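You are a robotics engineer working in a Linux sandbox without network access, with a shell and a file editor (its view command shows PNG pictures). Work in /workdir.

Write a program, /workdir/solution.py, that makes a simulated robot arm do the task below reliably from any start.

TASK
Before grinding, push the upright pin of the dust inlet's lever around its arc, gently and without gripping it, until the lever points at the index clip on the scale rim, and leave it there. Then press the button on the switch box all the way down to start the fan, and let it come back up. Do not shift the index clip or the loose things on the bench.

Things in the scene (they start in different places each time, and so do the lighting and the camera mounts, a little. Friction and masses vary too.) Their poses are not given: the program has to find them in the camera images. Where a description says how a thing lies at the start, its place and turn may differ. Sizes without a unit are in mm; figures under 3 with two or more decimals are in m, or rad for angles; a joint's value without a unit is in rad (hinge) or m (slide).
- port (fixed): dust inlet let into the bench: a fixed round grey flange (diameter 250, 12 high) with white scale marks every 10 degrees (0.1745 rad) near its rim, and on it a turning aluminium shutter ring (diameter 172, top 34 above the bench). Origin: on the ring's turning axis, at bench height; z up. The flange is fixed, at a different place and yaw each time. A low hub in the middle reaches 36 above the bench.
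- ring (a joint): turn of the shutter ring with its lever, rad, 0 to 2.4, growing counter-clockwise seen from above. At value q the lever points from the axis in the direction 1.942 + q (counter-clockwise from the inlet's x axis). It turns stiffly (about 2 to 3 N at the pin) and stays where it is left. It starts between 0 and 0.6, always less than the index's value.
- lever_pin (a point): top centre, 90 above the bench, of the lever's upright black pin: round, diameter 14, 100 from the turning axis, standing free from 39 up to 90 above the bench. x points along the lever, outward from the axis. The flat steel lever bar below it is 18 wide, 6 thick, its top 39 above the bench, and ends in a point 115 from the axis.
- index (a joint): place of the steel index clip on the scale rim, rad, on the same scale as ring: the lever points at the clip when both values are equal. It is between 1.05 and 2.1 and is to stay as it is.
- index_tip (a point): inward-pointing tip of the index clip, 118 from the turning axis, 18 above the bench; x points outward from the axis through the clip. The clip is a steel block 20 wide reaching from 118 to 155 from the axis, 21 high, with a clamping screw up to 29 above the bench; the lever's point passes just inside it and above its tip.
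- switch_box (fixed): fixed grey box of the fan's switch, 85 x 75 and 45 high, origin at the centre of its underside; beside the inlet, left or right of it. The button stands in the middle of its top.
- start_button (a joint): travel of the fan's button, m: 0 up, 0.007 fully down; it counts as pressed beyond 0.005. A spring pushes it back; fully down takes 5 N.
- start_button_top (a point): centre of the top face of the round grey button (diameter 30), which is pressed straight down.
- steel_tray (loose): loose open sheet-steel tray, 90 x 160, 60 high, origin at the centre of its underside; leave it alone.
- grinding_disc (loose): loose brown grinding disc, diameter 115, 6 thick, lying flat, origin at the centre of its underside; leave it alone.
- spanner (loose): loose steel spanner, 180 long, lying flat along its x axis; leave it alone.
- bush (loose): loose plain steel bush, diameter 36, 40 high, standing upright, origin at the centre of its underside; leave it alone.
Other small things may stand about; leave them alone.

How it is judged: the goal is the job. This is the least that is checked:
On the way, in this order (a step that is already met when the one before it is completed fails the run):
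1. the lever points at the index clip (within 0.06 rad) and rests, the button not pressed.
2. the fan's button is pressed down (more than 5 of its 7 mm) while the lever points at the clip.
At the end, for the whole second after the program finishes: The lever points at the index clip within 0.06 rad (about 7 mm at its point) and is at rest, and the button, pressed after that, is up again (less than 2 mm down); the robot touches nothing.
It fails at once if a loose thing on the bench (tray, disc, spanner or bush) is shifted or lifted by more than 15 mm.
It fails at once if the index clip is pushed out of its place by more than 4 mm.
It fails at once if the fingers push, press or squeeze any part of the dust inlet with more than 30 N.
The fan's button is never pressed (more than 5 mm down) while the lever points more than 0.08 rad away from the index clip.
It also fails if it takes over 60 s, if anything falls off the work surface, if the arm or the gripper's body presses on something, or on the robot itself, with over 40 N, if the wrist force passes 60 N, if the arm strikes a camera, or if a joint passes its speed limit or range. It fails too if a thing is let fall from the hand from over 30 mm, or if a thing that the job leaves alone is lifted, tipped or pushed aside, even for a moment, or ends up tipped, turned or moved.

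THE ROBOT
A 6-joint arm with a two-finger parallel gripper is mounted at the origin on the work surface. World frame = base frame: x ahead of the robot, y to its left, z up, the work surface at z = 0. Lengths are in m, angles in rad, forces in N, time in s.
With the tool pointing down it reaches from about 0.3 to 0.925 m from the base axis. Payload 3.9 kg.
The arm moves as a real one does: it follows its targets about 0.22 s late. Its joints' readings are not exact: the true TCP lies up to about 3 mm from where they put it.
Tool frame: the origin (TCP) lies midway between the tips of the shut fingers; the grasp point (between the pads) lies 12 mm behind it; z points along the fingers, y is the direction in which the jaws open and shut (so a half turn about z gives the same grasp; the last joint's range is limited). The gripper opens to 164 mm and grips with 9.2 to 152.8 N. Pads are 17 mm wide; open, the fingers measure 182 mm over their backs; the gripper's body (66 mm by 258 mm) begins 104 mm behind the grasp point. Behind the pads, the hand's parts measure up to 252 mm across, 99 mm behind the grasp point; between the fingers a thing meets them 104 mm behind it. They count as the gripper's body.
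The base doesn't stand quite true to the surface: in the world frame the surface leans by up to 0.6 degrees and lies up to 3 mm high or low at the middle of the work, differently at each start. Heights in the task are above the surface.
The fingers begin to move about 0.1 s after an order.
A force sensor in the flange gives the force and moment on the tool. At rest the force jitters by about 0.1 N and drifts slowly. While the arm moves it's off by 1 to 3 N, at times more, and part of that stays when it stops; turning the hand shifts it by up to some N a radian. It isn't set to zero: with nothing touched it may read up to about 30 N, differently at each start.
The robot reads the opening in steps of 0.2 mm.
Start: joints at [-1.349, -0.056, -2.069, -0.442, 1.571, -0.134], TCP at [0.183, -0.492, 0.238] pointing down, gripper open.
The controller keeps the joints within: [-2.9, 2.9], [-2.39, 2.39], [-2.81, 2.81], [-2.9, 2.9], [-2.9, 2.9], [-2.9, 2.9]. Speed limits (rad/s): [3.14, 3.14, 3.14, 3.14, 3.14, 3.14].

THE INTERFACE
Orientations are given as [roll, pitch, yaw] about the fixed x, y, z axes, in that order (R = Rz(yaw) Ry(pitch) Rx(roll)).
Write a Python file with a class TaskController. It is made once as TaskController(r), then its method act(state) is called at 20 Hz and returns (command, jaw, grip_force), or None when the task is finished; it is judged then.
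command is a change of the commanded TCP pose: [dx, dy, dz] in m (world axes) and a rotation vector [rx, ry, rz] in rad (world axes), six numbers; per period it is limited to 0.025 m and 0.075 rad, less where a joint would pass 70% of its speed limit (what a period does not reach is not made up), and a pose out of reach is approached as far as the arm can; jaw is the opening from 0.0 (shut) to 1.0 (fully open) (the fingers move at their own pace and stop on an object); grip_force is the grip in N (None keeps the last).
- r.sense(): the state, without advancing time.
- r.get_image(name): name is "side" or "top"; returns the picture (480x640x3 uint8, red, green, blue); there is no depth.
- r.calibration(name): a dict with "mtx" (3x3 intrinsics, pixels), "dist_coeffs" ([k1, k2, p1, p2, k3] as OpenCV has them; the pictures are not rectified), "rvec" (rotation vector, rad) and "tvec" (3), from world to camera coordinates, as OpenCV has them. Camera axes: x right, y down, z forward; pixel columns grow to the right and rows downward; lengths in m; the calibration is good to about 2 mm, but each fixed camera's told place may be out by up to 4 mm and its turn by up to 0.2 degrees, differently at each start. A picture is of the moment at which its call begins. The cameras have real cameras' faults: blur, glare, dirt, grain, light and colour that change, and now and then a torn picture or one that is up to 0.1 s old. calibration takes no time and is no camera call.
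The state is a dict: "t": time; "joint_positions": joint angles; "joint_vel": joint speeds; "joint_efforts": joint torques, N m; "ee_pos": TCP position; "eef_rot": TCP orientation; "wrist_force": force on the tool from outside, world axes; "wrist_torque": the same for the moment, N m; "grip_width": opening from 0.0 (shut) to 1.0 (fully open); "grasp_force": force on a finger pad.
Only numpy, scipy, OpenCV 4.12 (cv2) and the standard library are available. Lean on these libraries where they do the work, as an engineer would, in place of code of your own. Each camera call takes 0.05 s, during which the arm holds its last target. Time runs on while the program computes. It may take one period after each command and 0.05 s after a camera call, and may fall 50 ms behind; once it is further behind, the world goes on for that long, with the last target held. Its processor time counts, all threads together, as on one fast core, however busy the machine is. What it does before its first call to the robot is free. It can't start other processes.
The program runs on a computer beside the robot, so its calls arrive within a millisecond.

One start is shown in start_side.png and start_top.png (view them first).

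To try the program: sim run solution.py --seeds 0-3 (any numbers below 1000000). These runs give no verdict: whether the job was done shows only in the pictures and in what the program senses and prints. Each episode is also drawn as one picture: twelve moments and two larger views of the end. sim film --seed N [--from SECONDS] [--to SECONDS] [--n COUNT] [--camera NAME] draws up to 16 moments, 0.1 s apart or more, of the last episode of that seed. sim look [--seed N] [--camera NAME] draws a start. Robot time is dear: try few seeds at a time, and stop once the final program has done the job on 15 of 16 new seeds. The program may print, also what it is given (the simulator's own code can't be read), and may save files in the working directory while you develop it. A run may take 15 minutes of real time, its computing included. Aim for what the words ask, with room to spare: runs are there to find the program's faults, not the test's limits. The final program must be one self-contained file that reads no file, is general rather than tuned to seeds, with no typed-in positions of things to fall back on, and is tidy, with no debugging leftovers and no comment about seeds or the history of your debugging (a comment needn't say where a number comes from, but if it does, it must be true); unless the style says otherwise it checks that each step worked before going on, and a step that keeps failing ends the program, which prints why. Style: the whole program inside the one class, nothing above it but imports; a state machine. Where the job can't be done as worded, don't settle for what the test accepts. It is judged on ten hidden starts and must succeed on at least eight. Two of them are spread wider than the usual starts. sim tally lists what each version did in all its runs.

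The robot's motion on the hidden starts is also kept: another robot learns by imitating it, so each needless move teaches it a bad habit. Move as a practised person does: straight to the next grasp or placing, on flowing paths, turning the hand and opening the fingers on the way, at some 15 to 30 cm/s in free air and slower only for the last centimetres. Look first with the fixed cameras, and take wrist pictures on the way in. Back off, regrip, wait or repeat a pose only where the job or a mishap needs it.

View /workdir/start_side.png

View /workdir/start_top.png

```bash
cd /workdir; ls -la; sim --help; sim run --help; sim look --help; sim film --help; python3 -V; nproc
```

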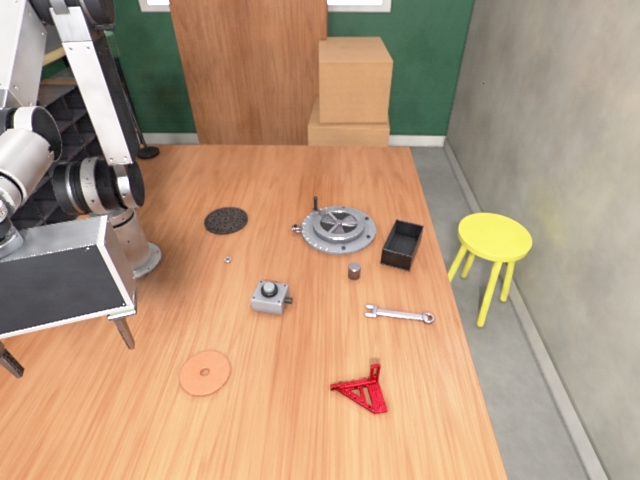

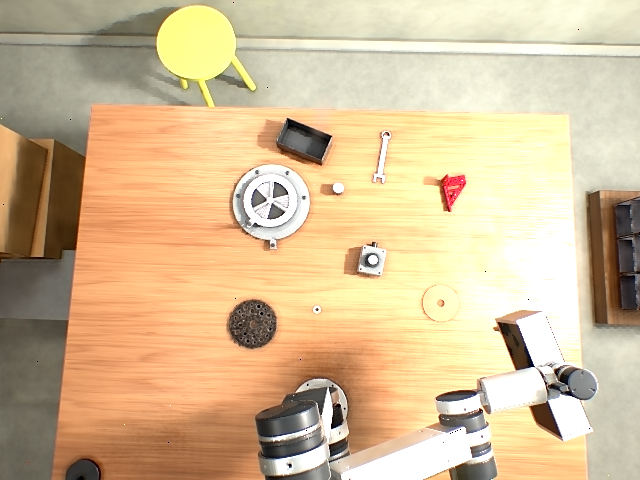

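```text
total 688
drwxr-xr-x  3 agent agent   4096 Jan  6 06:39 .
drwxr-xr-x 23 root  root    4096 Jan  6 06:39 ..
drwxr-xr-x  2 agent agent   4096 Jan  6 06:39 pics
-rw-r--r--  1 agent agent 353216 Jan  1  1970 start_side.png
-rw-r--r--  1 agent agent 335507 Jan  1  1970 start_top.png
usage: sim [-h] {run,look,film,tally} ...

positional arguments:
  {run,look,film,tally}

options:
  -h, --help            show this help message and exit
usage: sim run [-h] [--seeds SEEDS] [--film] program

positional arguments:
  program

options:
  -h, --help     show this help message and exit
  --seeds SEEDS
  --film
usage: sim look [-h] [--seed SEED] [--camera CAMERA]

options:
  -h, --help       show this help message and exit
  --seed SEED
  --camera CAMERA
usage: sim film [-h] [--seed SEED] [--from START] [--to STOP] [--n N]
                [--camera CAMERA]

options:
  -h, --help       show this help message and exit
  --seed SEED
  --from START
  --to STOP
  --n N
  --camera CAMERA
Python 3.13.15
4
```

```bash
cd /workdir; mkdir -p data; cat > grab.py <<'E'
import numpy as np, cv2, pickle, os, time
class TaskController:
    def __init__(s,r):
        s.r=r
    def act(s,st):
        r=s.r
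        d={'cal':{n:r.calibration(n) for n in('top','side')},'st':st}
        d['top']=[];d['side']=[]
        for i in range(4):
            for n in('top','side'): d[n].append(r.get_image(n))
        k=len(os.listdir('/workdir/data'))
        f='/workdir/data/%d_%d.pkl'%(time.time_ns(),os.getpid())
        pickle.dump(d,open(f,'wb'))
        print(f,d['cal'],st)
        return None
E
time sim run grab.py --seeds 0-1; ls data pics; time sim look --seed 2; ls pics
```

```text
seed 0: ran (1.7 s)
  peaks (forces smoothed over 0.04 s; joint_speed as a share of its limit): {'wrist_N': 0.04, 'joint_speed': 0.0}
  printed:
    /workdir/data/1799217600411888408_879.pkl {'top': {'mtx': array([[492.14,   0.  , 316.42],
           [  0.  , 492.14, 217.2 ],
           [  0.  ,   0.  ,   1.  ]]), 'dist_coeffs': array([0., 0., 0., 0., 0.]), 'rvec': array([ 2.11582722, -2.12919395,  0.19286308]), 'tvec': array([-0.00233452,  0.59208177,  1.46311352])}, 'side': {'mtx': array([[390.7 ,   0.  , 324.14],
           [  0.  , 390.15, 242.49],
           [  0.  ,   0.  ,   1.  ]]), 'dist_coeffs': array([-0.05513,  0.06234, -0.00062,  0.00087, -0.02063]), 'rvec': array([ 2.26082876,  0.0494255 , -0.01199783]), 'tvec': array([-0.58981805,  0.04279241,  1.20899227])}} {'t': 0.0, 'joint_positions': array([-1.34920122, -0.05598145, -2.06895973, -0.44137405,  1.57080182,
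           -0.13420582]), 'joint_vel': array([ 4.80800801e-04, -4.63033748e-05, -5.40924551e-04, -7.19463375e-04,
           -7.26139825e-04,  7.69377187e-05]), 'joint_efforts': array([-6.16856003e-02, -2.65340004e+01,  3.32990272e+01, -7.82243714e+00,
           -1.54936146e-02,  5.41353569e-03]), 'ee_pos': array([ 0.1828308 , -0.49197201,  0.23820616]), 'eef_rot': array([-3.14147911e+00,  7.99912460e-04, -1.21499536e+00]), 'wrist_force': array([  5.03794597,   9.18931491, -15.36061374]), 'wrist_torque': array([ 0.30119772, -0.02695481,  0.08347655]), 'grasp_force': 0.0, 'grip_width': 1.000390101182494}
seed 1: ran (1.7 s)
  peaks (forces smoothed over 0.04 s; joint_speed as a share of its limit): {'wrist_N': 0.03, 'joint_speed': 0.0}
  printed:
    /workdir/data/1799217599162948807_878.pkl {'top': {'mtx': array([[492.14,   0.  , 316.42],
           [  0.  , 492.14, 217.2 ],
           [  0.  ,   0.  ,   1.  ]]), 'dist_coeffs': array([0., 0., 0., 0., 0.]), 'rvec': array([ 2.10306075, -2.14610476,  0.19322036]), 'tvec': array([0.01984985, 0.59045204, 1.48653539])}, 'side': {'mtx': array([[390.7 ,   0.  , 324.14],
           [  0.  , 390.15, 242.49],
           [  0.  ,   0.  ,   1.  ]]), 'dist_coeffs': array([-0.05513,  0.06234, -0.00062,  0.00087, -0.02063]), 'rvec': array([ 2.27902329,  0.00482266, -0.04284858]), 'tvec': array([-0.58512016,  0.07203516,  1.21011823])}} {'t': 0.0, 'joint_positions': array([-1.34920221, -0.05597715, -2.06954208, -0.44138159,  1.57079859,
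           -0.13419875]), 'joint_vel': array([-0.00012807,  0.00010903, -0.00020251,  0.00031528,  0.00081973,
            0.00092752]), 'joint_efforts': array([ 2.28077626e-01, -2.67100897e+01,  2.95455160e+01, -7.80147369e+00,
            2.77730539e-02,  1.27890684e-02]), 'ee_pos': array([ 0.18277123, -0.49171443,  0.23788901]), 'eef_rot': array([-3.14140484e+00,  1.37423641e-03, -1.21500334e+00]), 'wrist_force': array([ 1.23206706, -9.1123844 , -3.97043774]), 'wrist_torque': array([0.02647582, 0.00286644, 0.01394343]), 'grasp_force': 0.0, 'grip_width': 1.000390101182494}
2 run
data:
1799217599162948807_878.pkl
1799217600411888408_879.pkl

pics:
picture: /workdir/pics/look_1.png
look_1.png

real	0m8.127s
user	0m0.030s
sys	0m0.011s

real	0m3.306s
user	0m0.038s
sys	0m0.000s
```

```bash
cd /workdir; sed -i 's/range(4)/range(3)/; s/print(f,.*/print(f)/' grab.py; sim run grab.py --seeds 2-23 > grab.log; python3 - <<'E'
import re,os
t=open('grab.log').read()
for s,f in re.findall(r'seed (\d+):.*?(/workdir/data/\S+pkl)',t,re.S): os.rename(f,f'data/s{s}.pkl')
os.rename('data/1799217600411888408_879.pkl','data/s0.pkl');os.rename('data/1799217599162948807_878.pkl','data/s1.pkl')
import pickle,cv2,numpy as np
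for c in('top','side'):
    ims=[pickle.load(open(f'data/s{i}.pkl','rb'))[c][0][:,:,::-1] for i in range(24)]
    ims=[i[80:400,100:560] if c=='top' else i[130:450,100:560] for i in ims]
    cv2.imwrite(f'pics/all_{c}.png',np.vstack([np.hstack(ims[j*4:j*4+4]) for j in range(6)]))
E
ls data pics
```

View /workdir/pics/all_top.png

View /workdir/pics/all_side.png

```text
data:
s0.pkl
s1.pkl
s10.pkl
s11.pkl
s12.pkl
s13.pkl
s14.pkl
s15.pkl
s16.pkl
s17.pkl
s18.pkl
s19.pkl
s2.pkl
s20.pkl
s21.pkl
s22.pkl
s23.pkl
s3.pkl
s4.pkl
s5.pkl
s6.pkl
s7.pkl
s8.pkl
s9.pkl

pics:
all_side.png
all_top.png
look_1.png
```

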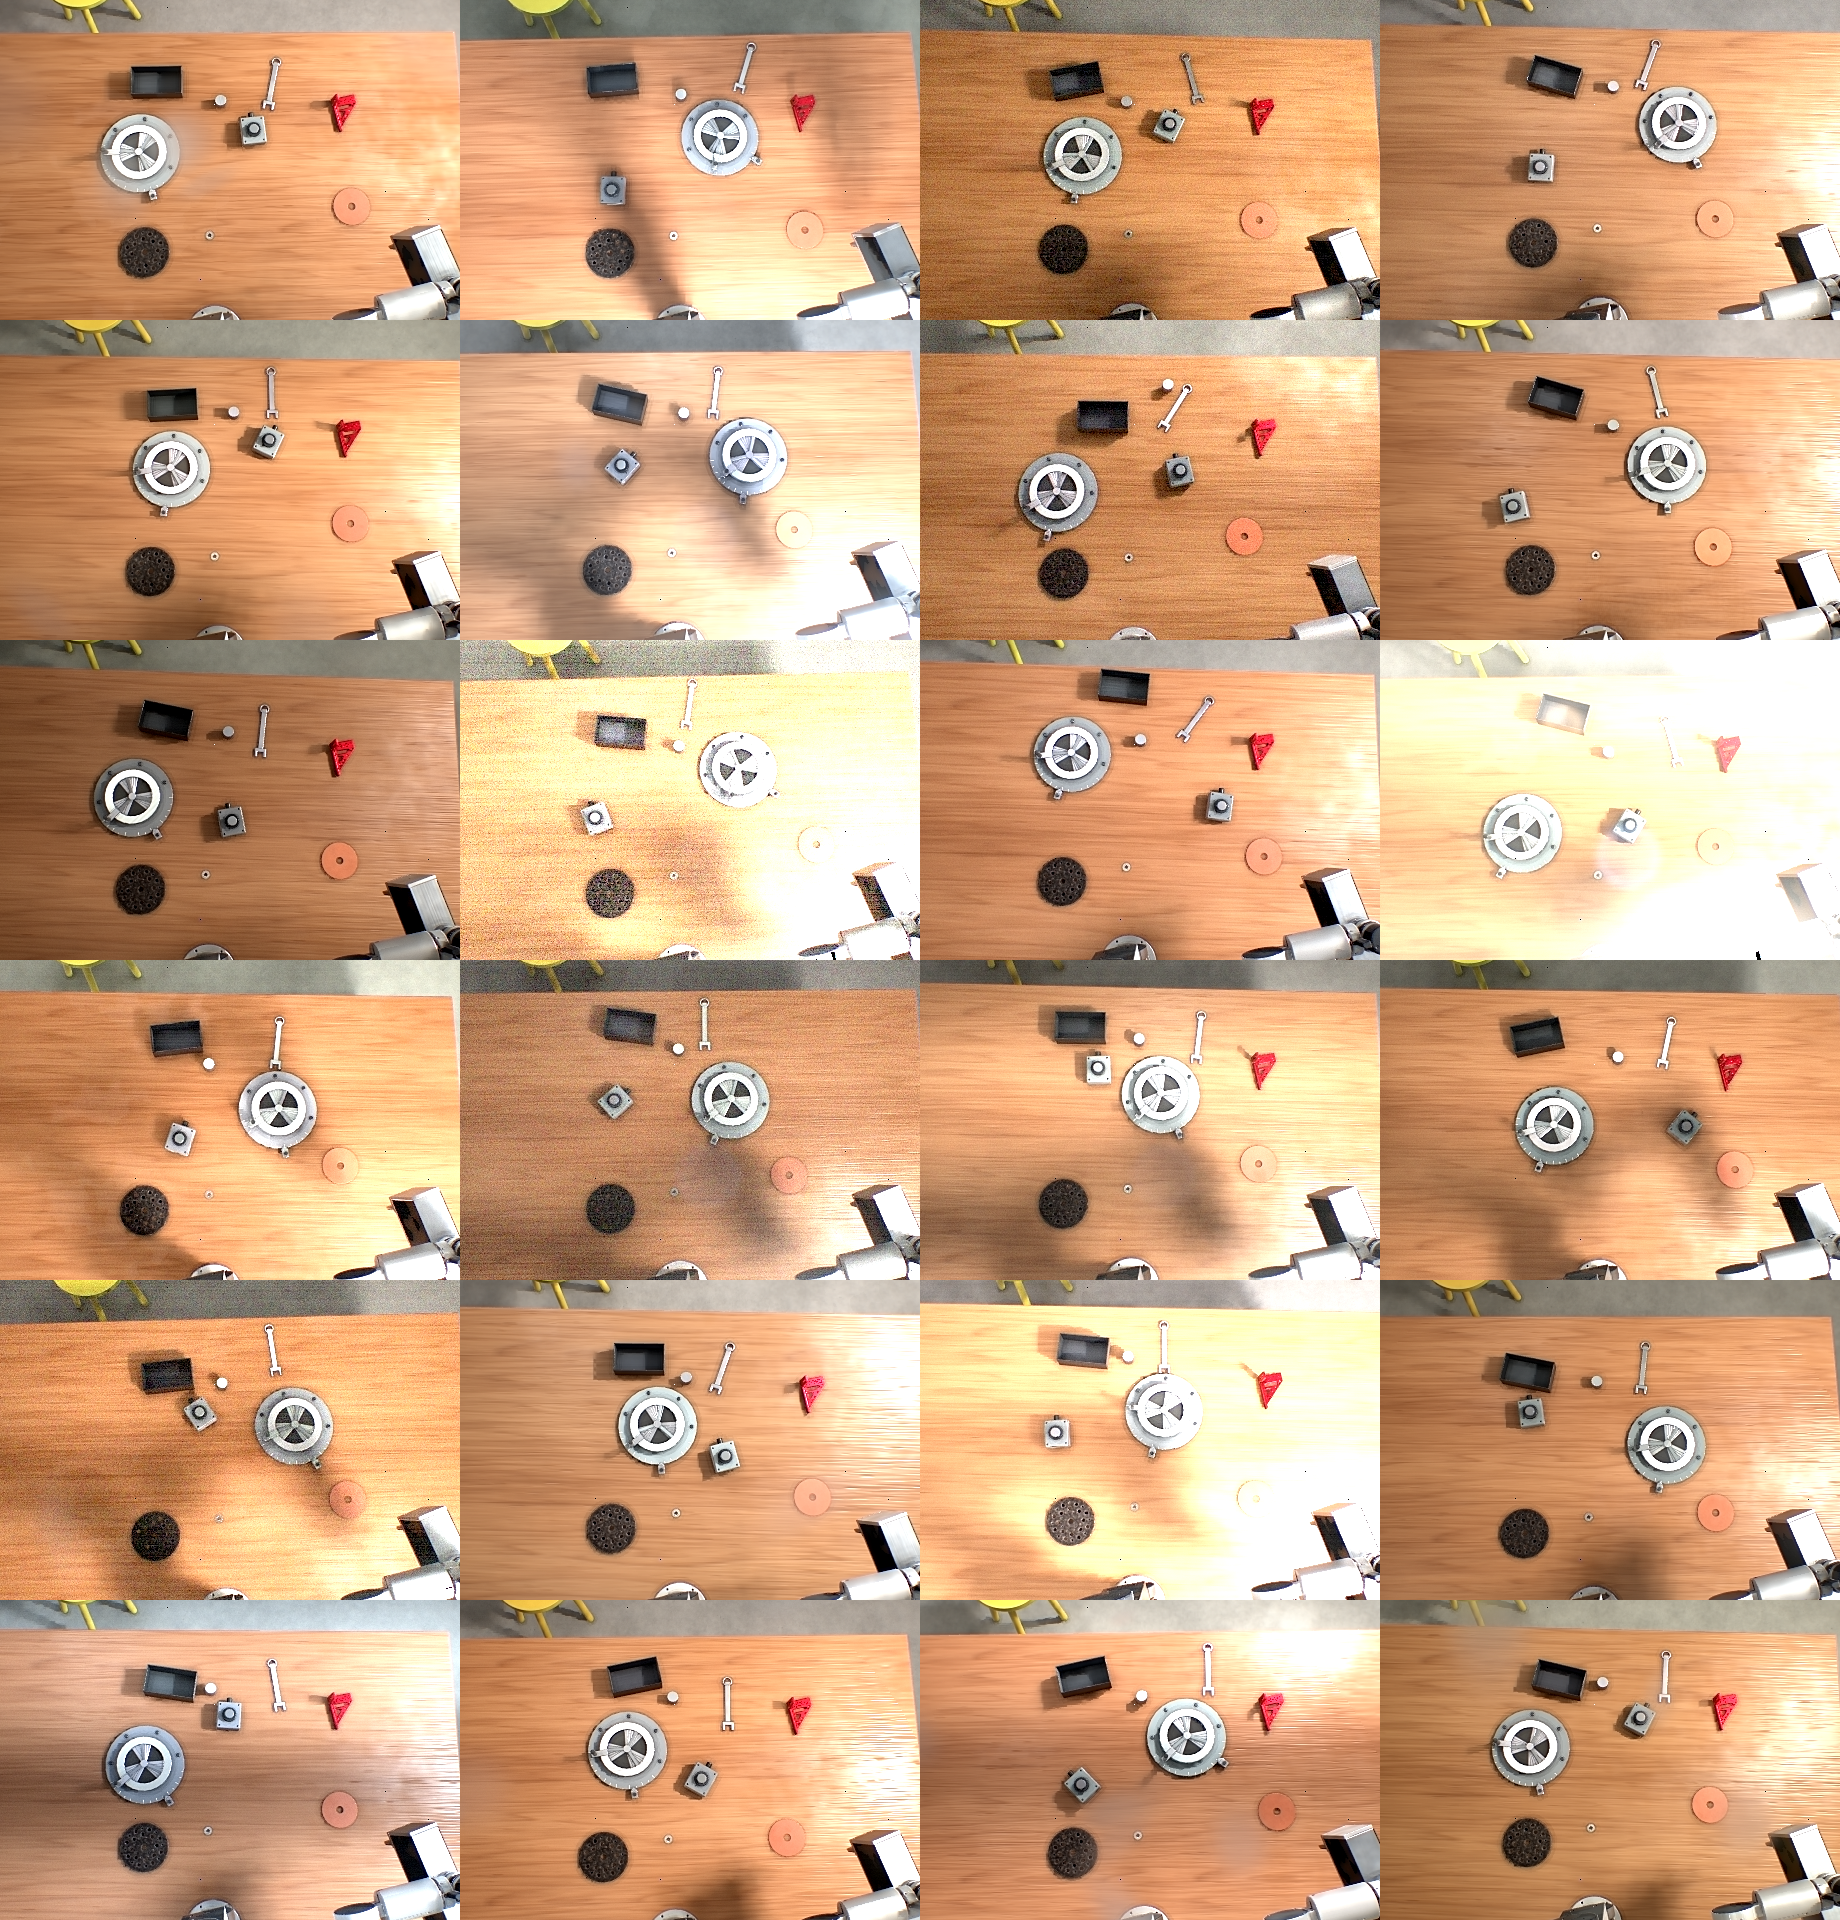

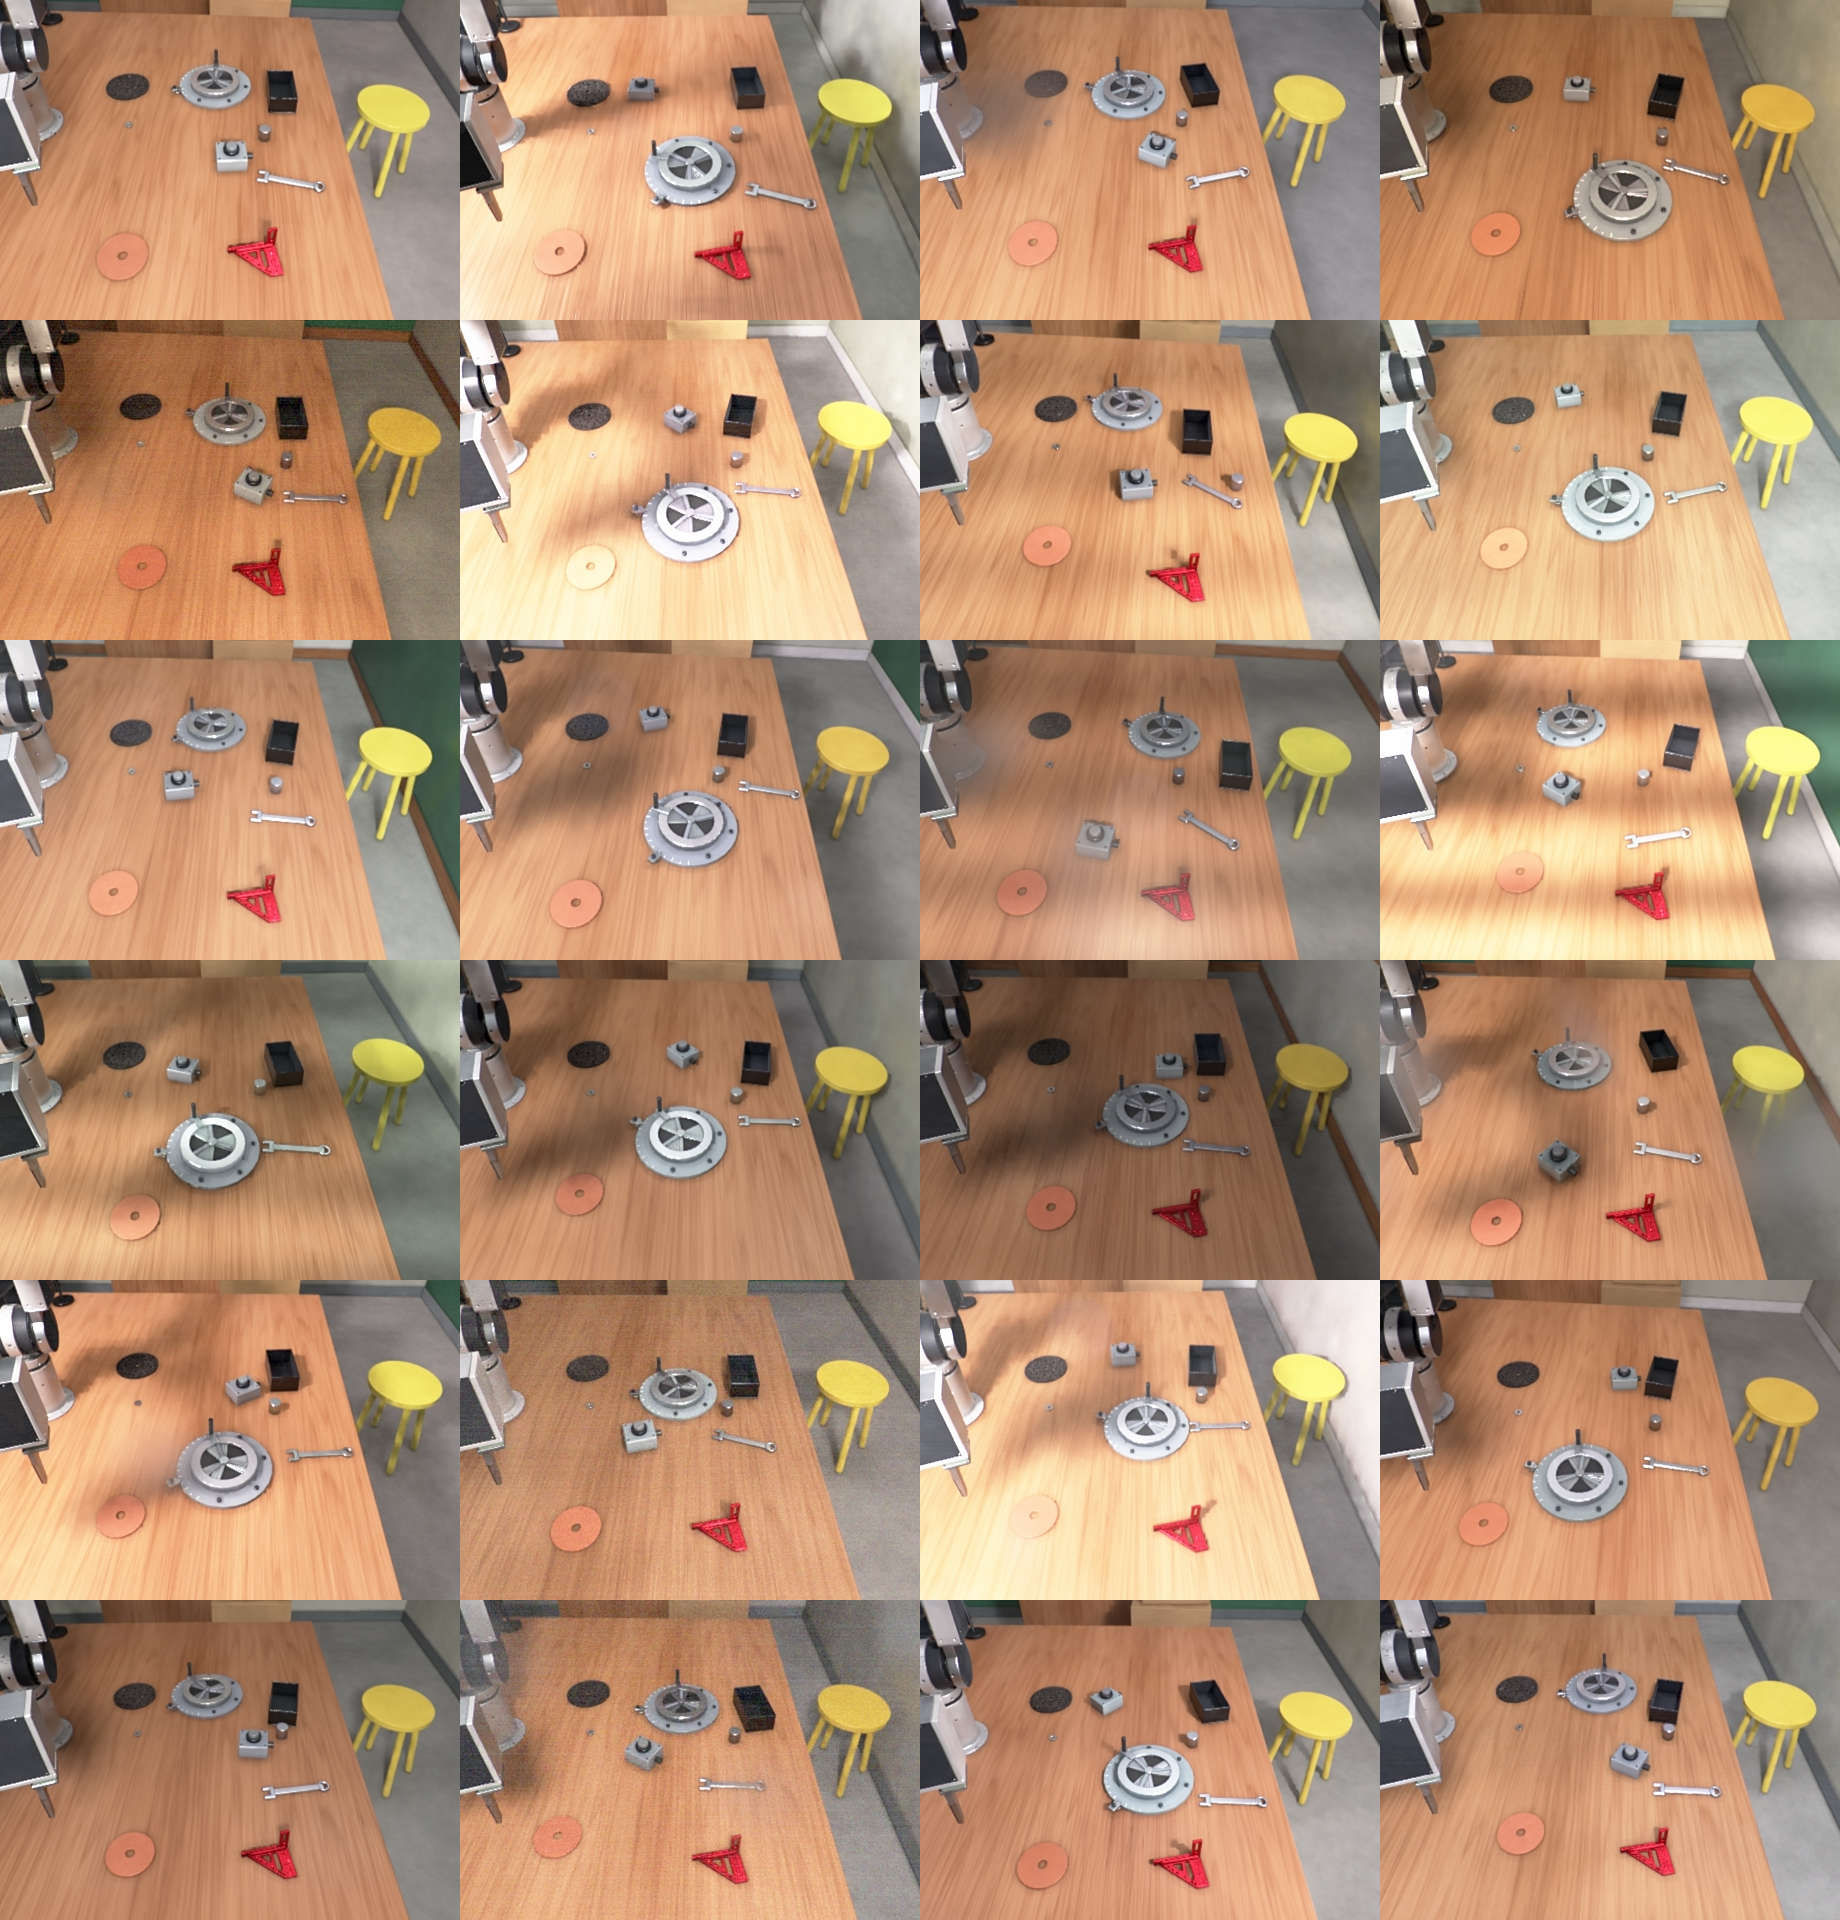

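```bash
cd /workdir; cat > common.py <<'E'
import pickle,cv2,numpy as np
def load(i): return pickle.load(open(f'data/s{i}.pkl','rb'))
def proj(c,P):
    P=np.asarray(P,float)
    return cv2.projectPoints(P.reshape(-1,3),c['rvec'],c['tvec'],c['mtx'],c['dist_coeffs'])[0].reshape(P.shape[:-1]+(2,))
def back(c,uv,z):
    n=cv2.undistortPoints(np.array(uv,float).reshape(1,1,2),c['mtx'],c['dist_coeffs']).ravel()
    R=cv2.Rodrigues(c['rvec'])[0];o=-R.T@c['tvec'];d=R.T@np.r_[n,1]
    return o+d*(z-o[2])/d[2]
E
python3 - <<'E'
from common import *
cs={0:(140,152),1:(259,136),3:(298,124),9:(277,128),11:(142,191),13:(270,139)}
bs={0:(254,129),1:(153,189),3:(161,166),9:(135,177),11:(249,185),13:(154,140)}
rows=[]
for s,(u,v) in cs.items():
    d=load(s);row=[]
    for c in('top','side'):
        R=cv2.Rodrigues(d['cal'][c]['rvec'])[0];print(s,c,-R.T@d['cal'][c]['tvec'],[float(i.mean().round(1)) for i in d[c]])
    P=back(d['cal']['top'],(u+100,v+80),.034);B=back(d['cal']['top'],(bs[s][0]+100,bs[s][1]+80),.055);print(P,B)
    for Q,w in((P,60),(B,30)):
      for c in('top','side'):
        u,v=proj(d['cal'][c],Q).astype(int)
        im=np.mean(d[c],0).astype(np.uint8)
        row.append(cv2.resize(im[v-w:v+w,u-w:u+w,::-1],(480,480),interpolation=cv2.INTER_CUBIC))
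    rows.append(np.hstack(row))
cv2.imwrite('pics/z1.png',np.vstack(rows[:3]));cv2.imwrite('pics/z2.png',np.vstack(rows[3:]))
E
```

View /workdir/pics/z1.png

View /workdir/pics/z2.png

```text
0 top [ 0.31247183 -0.01122579  1.54709495] [141.8, 139.3, 148.5, 143.9]
0 side [ 0.61884072 -0.8807647   0.80787903] [133.5, 133.5, 133.5, 133.5]
[0.55071733 0.23215835 0.034     ] [ 0.61707424 -0.12245555  0.055     ]
1 top [0.31016197 0.00806259 1.5692513 ] [158.8, 160.9, 160.9, 157.3]
1 side [ 0.62504014 -0.86126558  0.82431015] [161.3, 161.1, 160.7, 160.6]
[ 0.59557053 -0.12727457  0.034     ] [0.43286406 0.2058176  0.055     ]
3 top [0.30453429 0.00367453 1.56647904] [142.4, 140.7, 135.6]
3 side [ 0.59027749 -0.8566411   0.80519023] [128.1, 128.1, 128.1]
[ 0.62324919 -0.23712437  0.034     ] [0.47728181 0.1895933  0.055     ]
9 top [0.31579828 0.01165591 1.57184828] [206.5, 207.3, 207.0]
9 side [ 0.63779746 -0.85738518  0.83543192] [136.1, 136.2, 136.3]
[ 0.62816211 -0.19372382  0.034     ] [0.4807475  0.25502507 0.055     ]
11 top [0.29806519 0.00491986 1.57305825] [224.9, 226.0, 228.4]
11 side [ 0.62143783 -0.87535729  0.85087374] [163.3, 161.5, 159.2]
[0.42243793 0.24955729 0.034     ] [ 0.43688033 -0.08351608  0.055     ]
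13 top [ 3.39591748e-01 -2.53596523e-06  1.57367109e+00] [136.3, 137.6, 140.6]
13 side [ 0.61010266 -0.87206684  0.83636458] [120.5, 120.5, 120.5]
[ 0.58198203 -0.16404198  0.034     ] [0.57942994 0.20061492 0.055     ]
```

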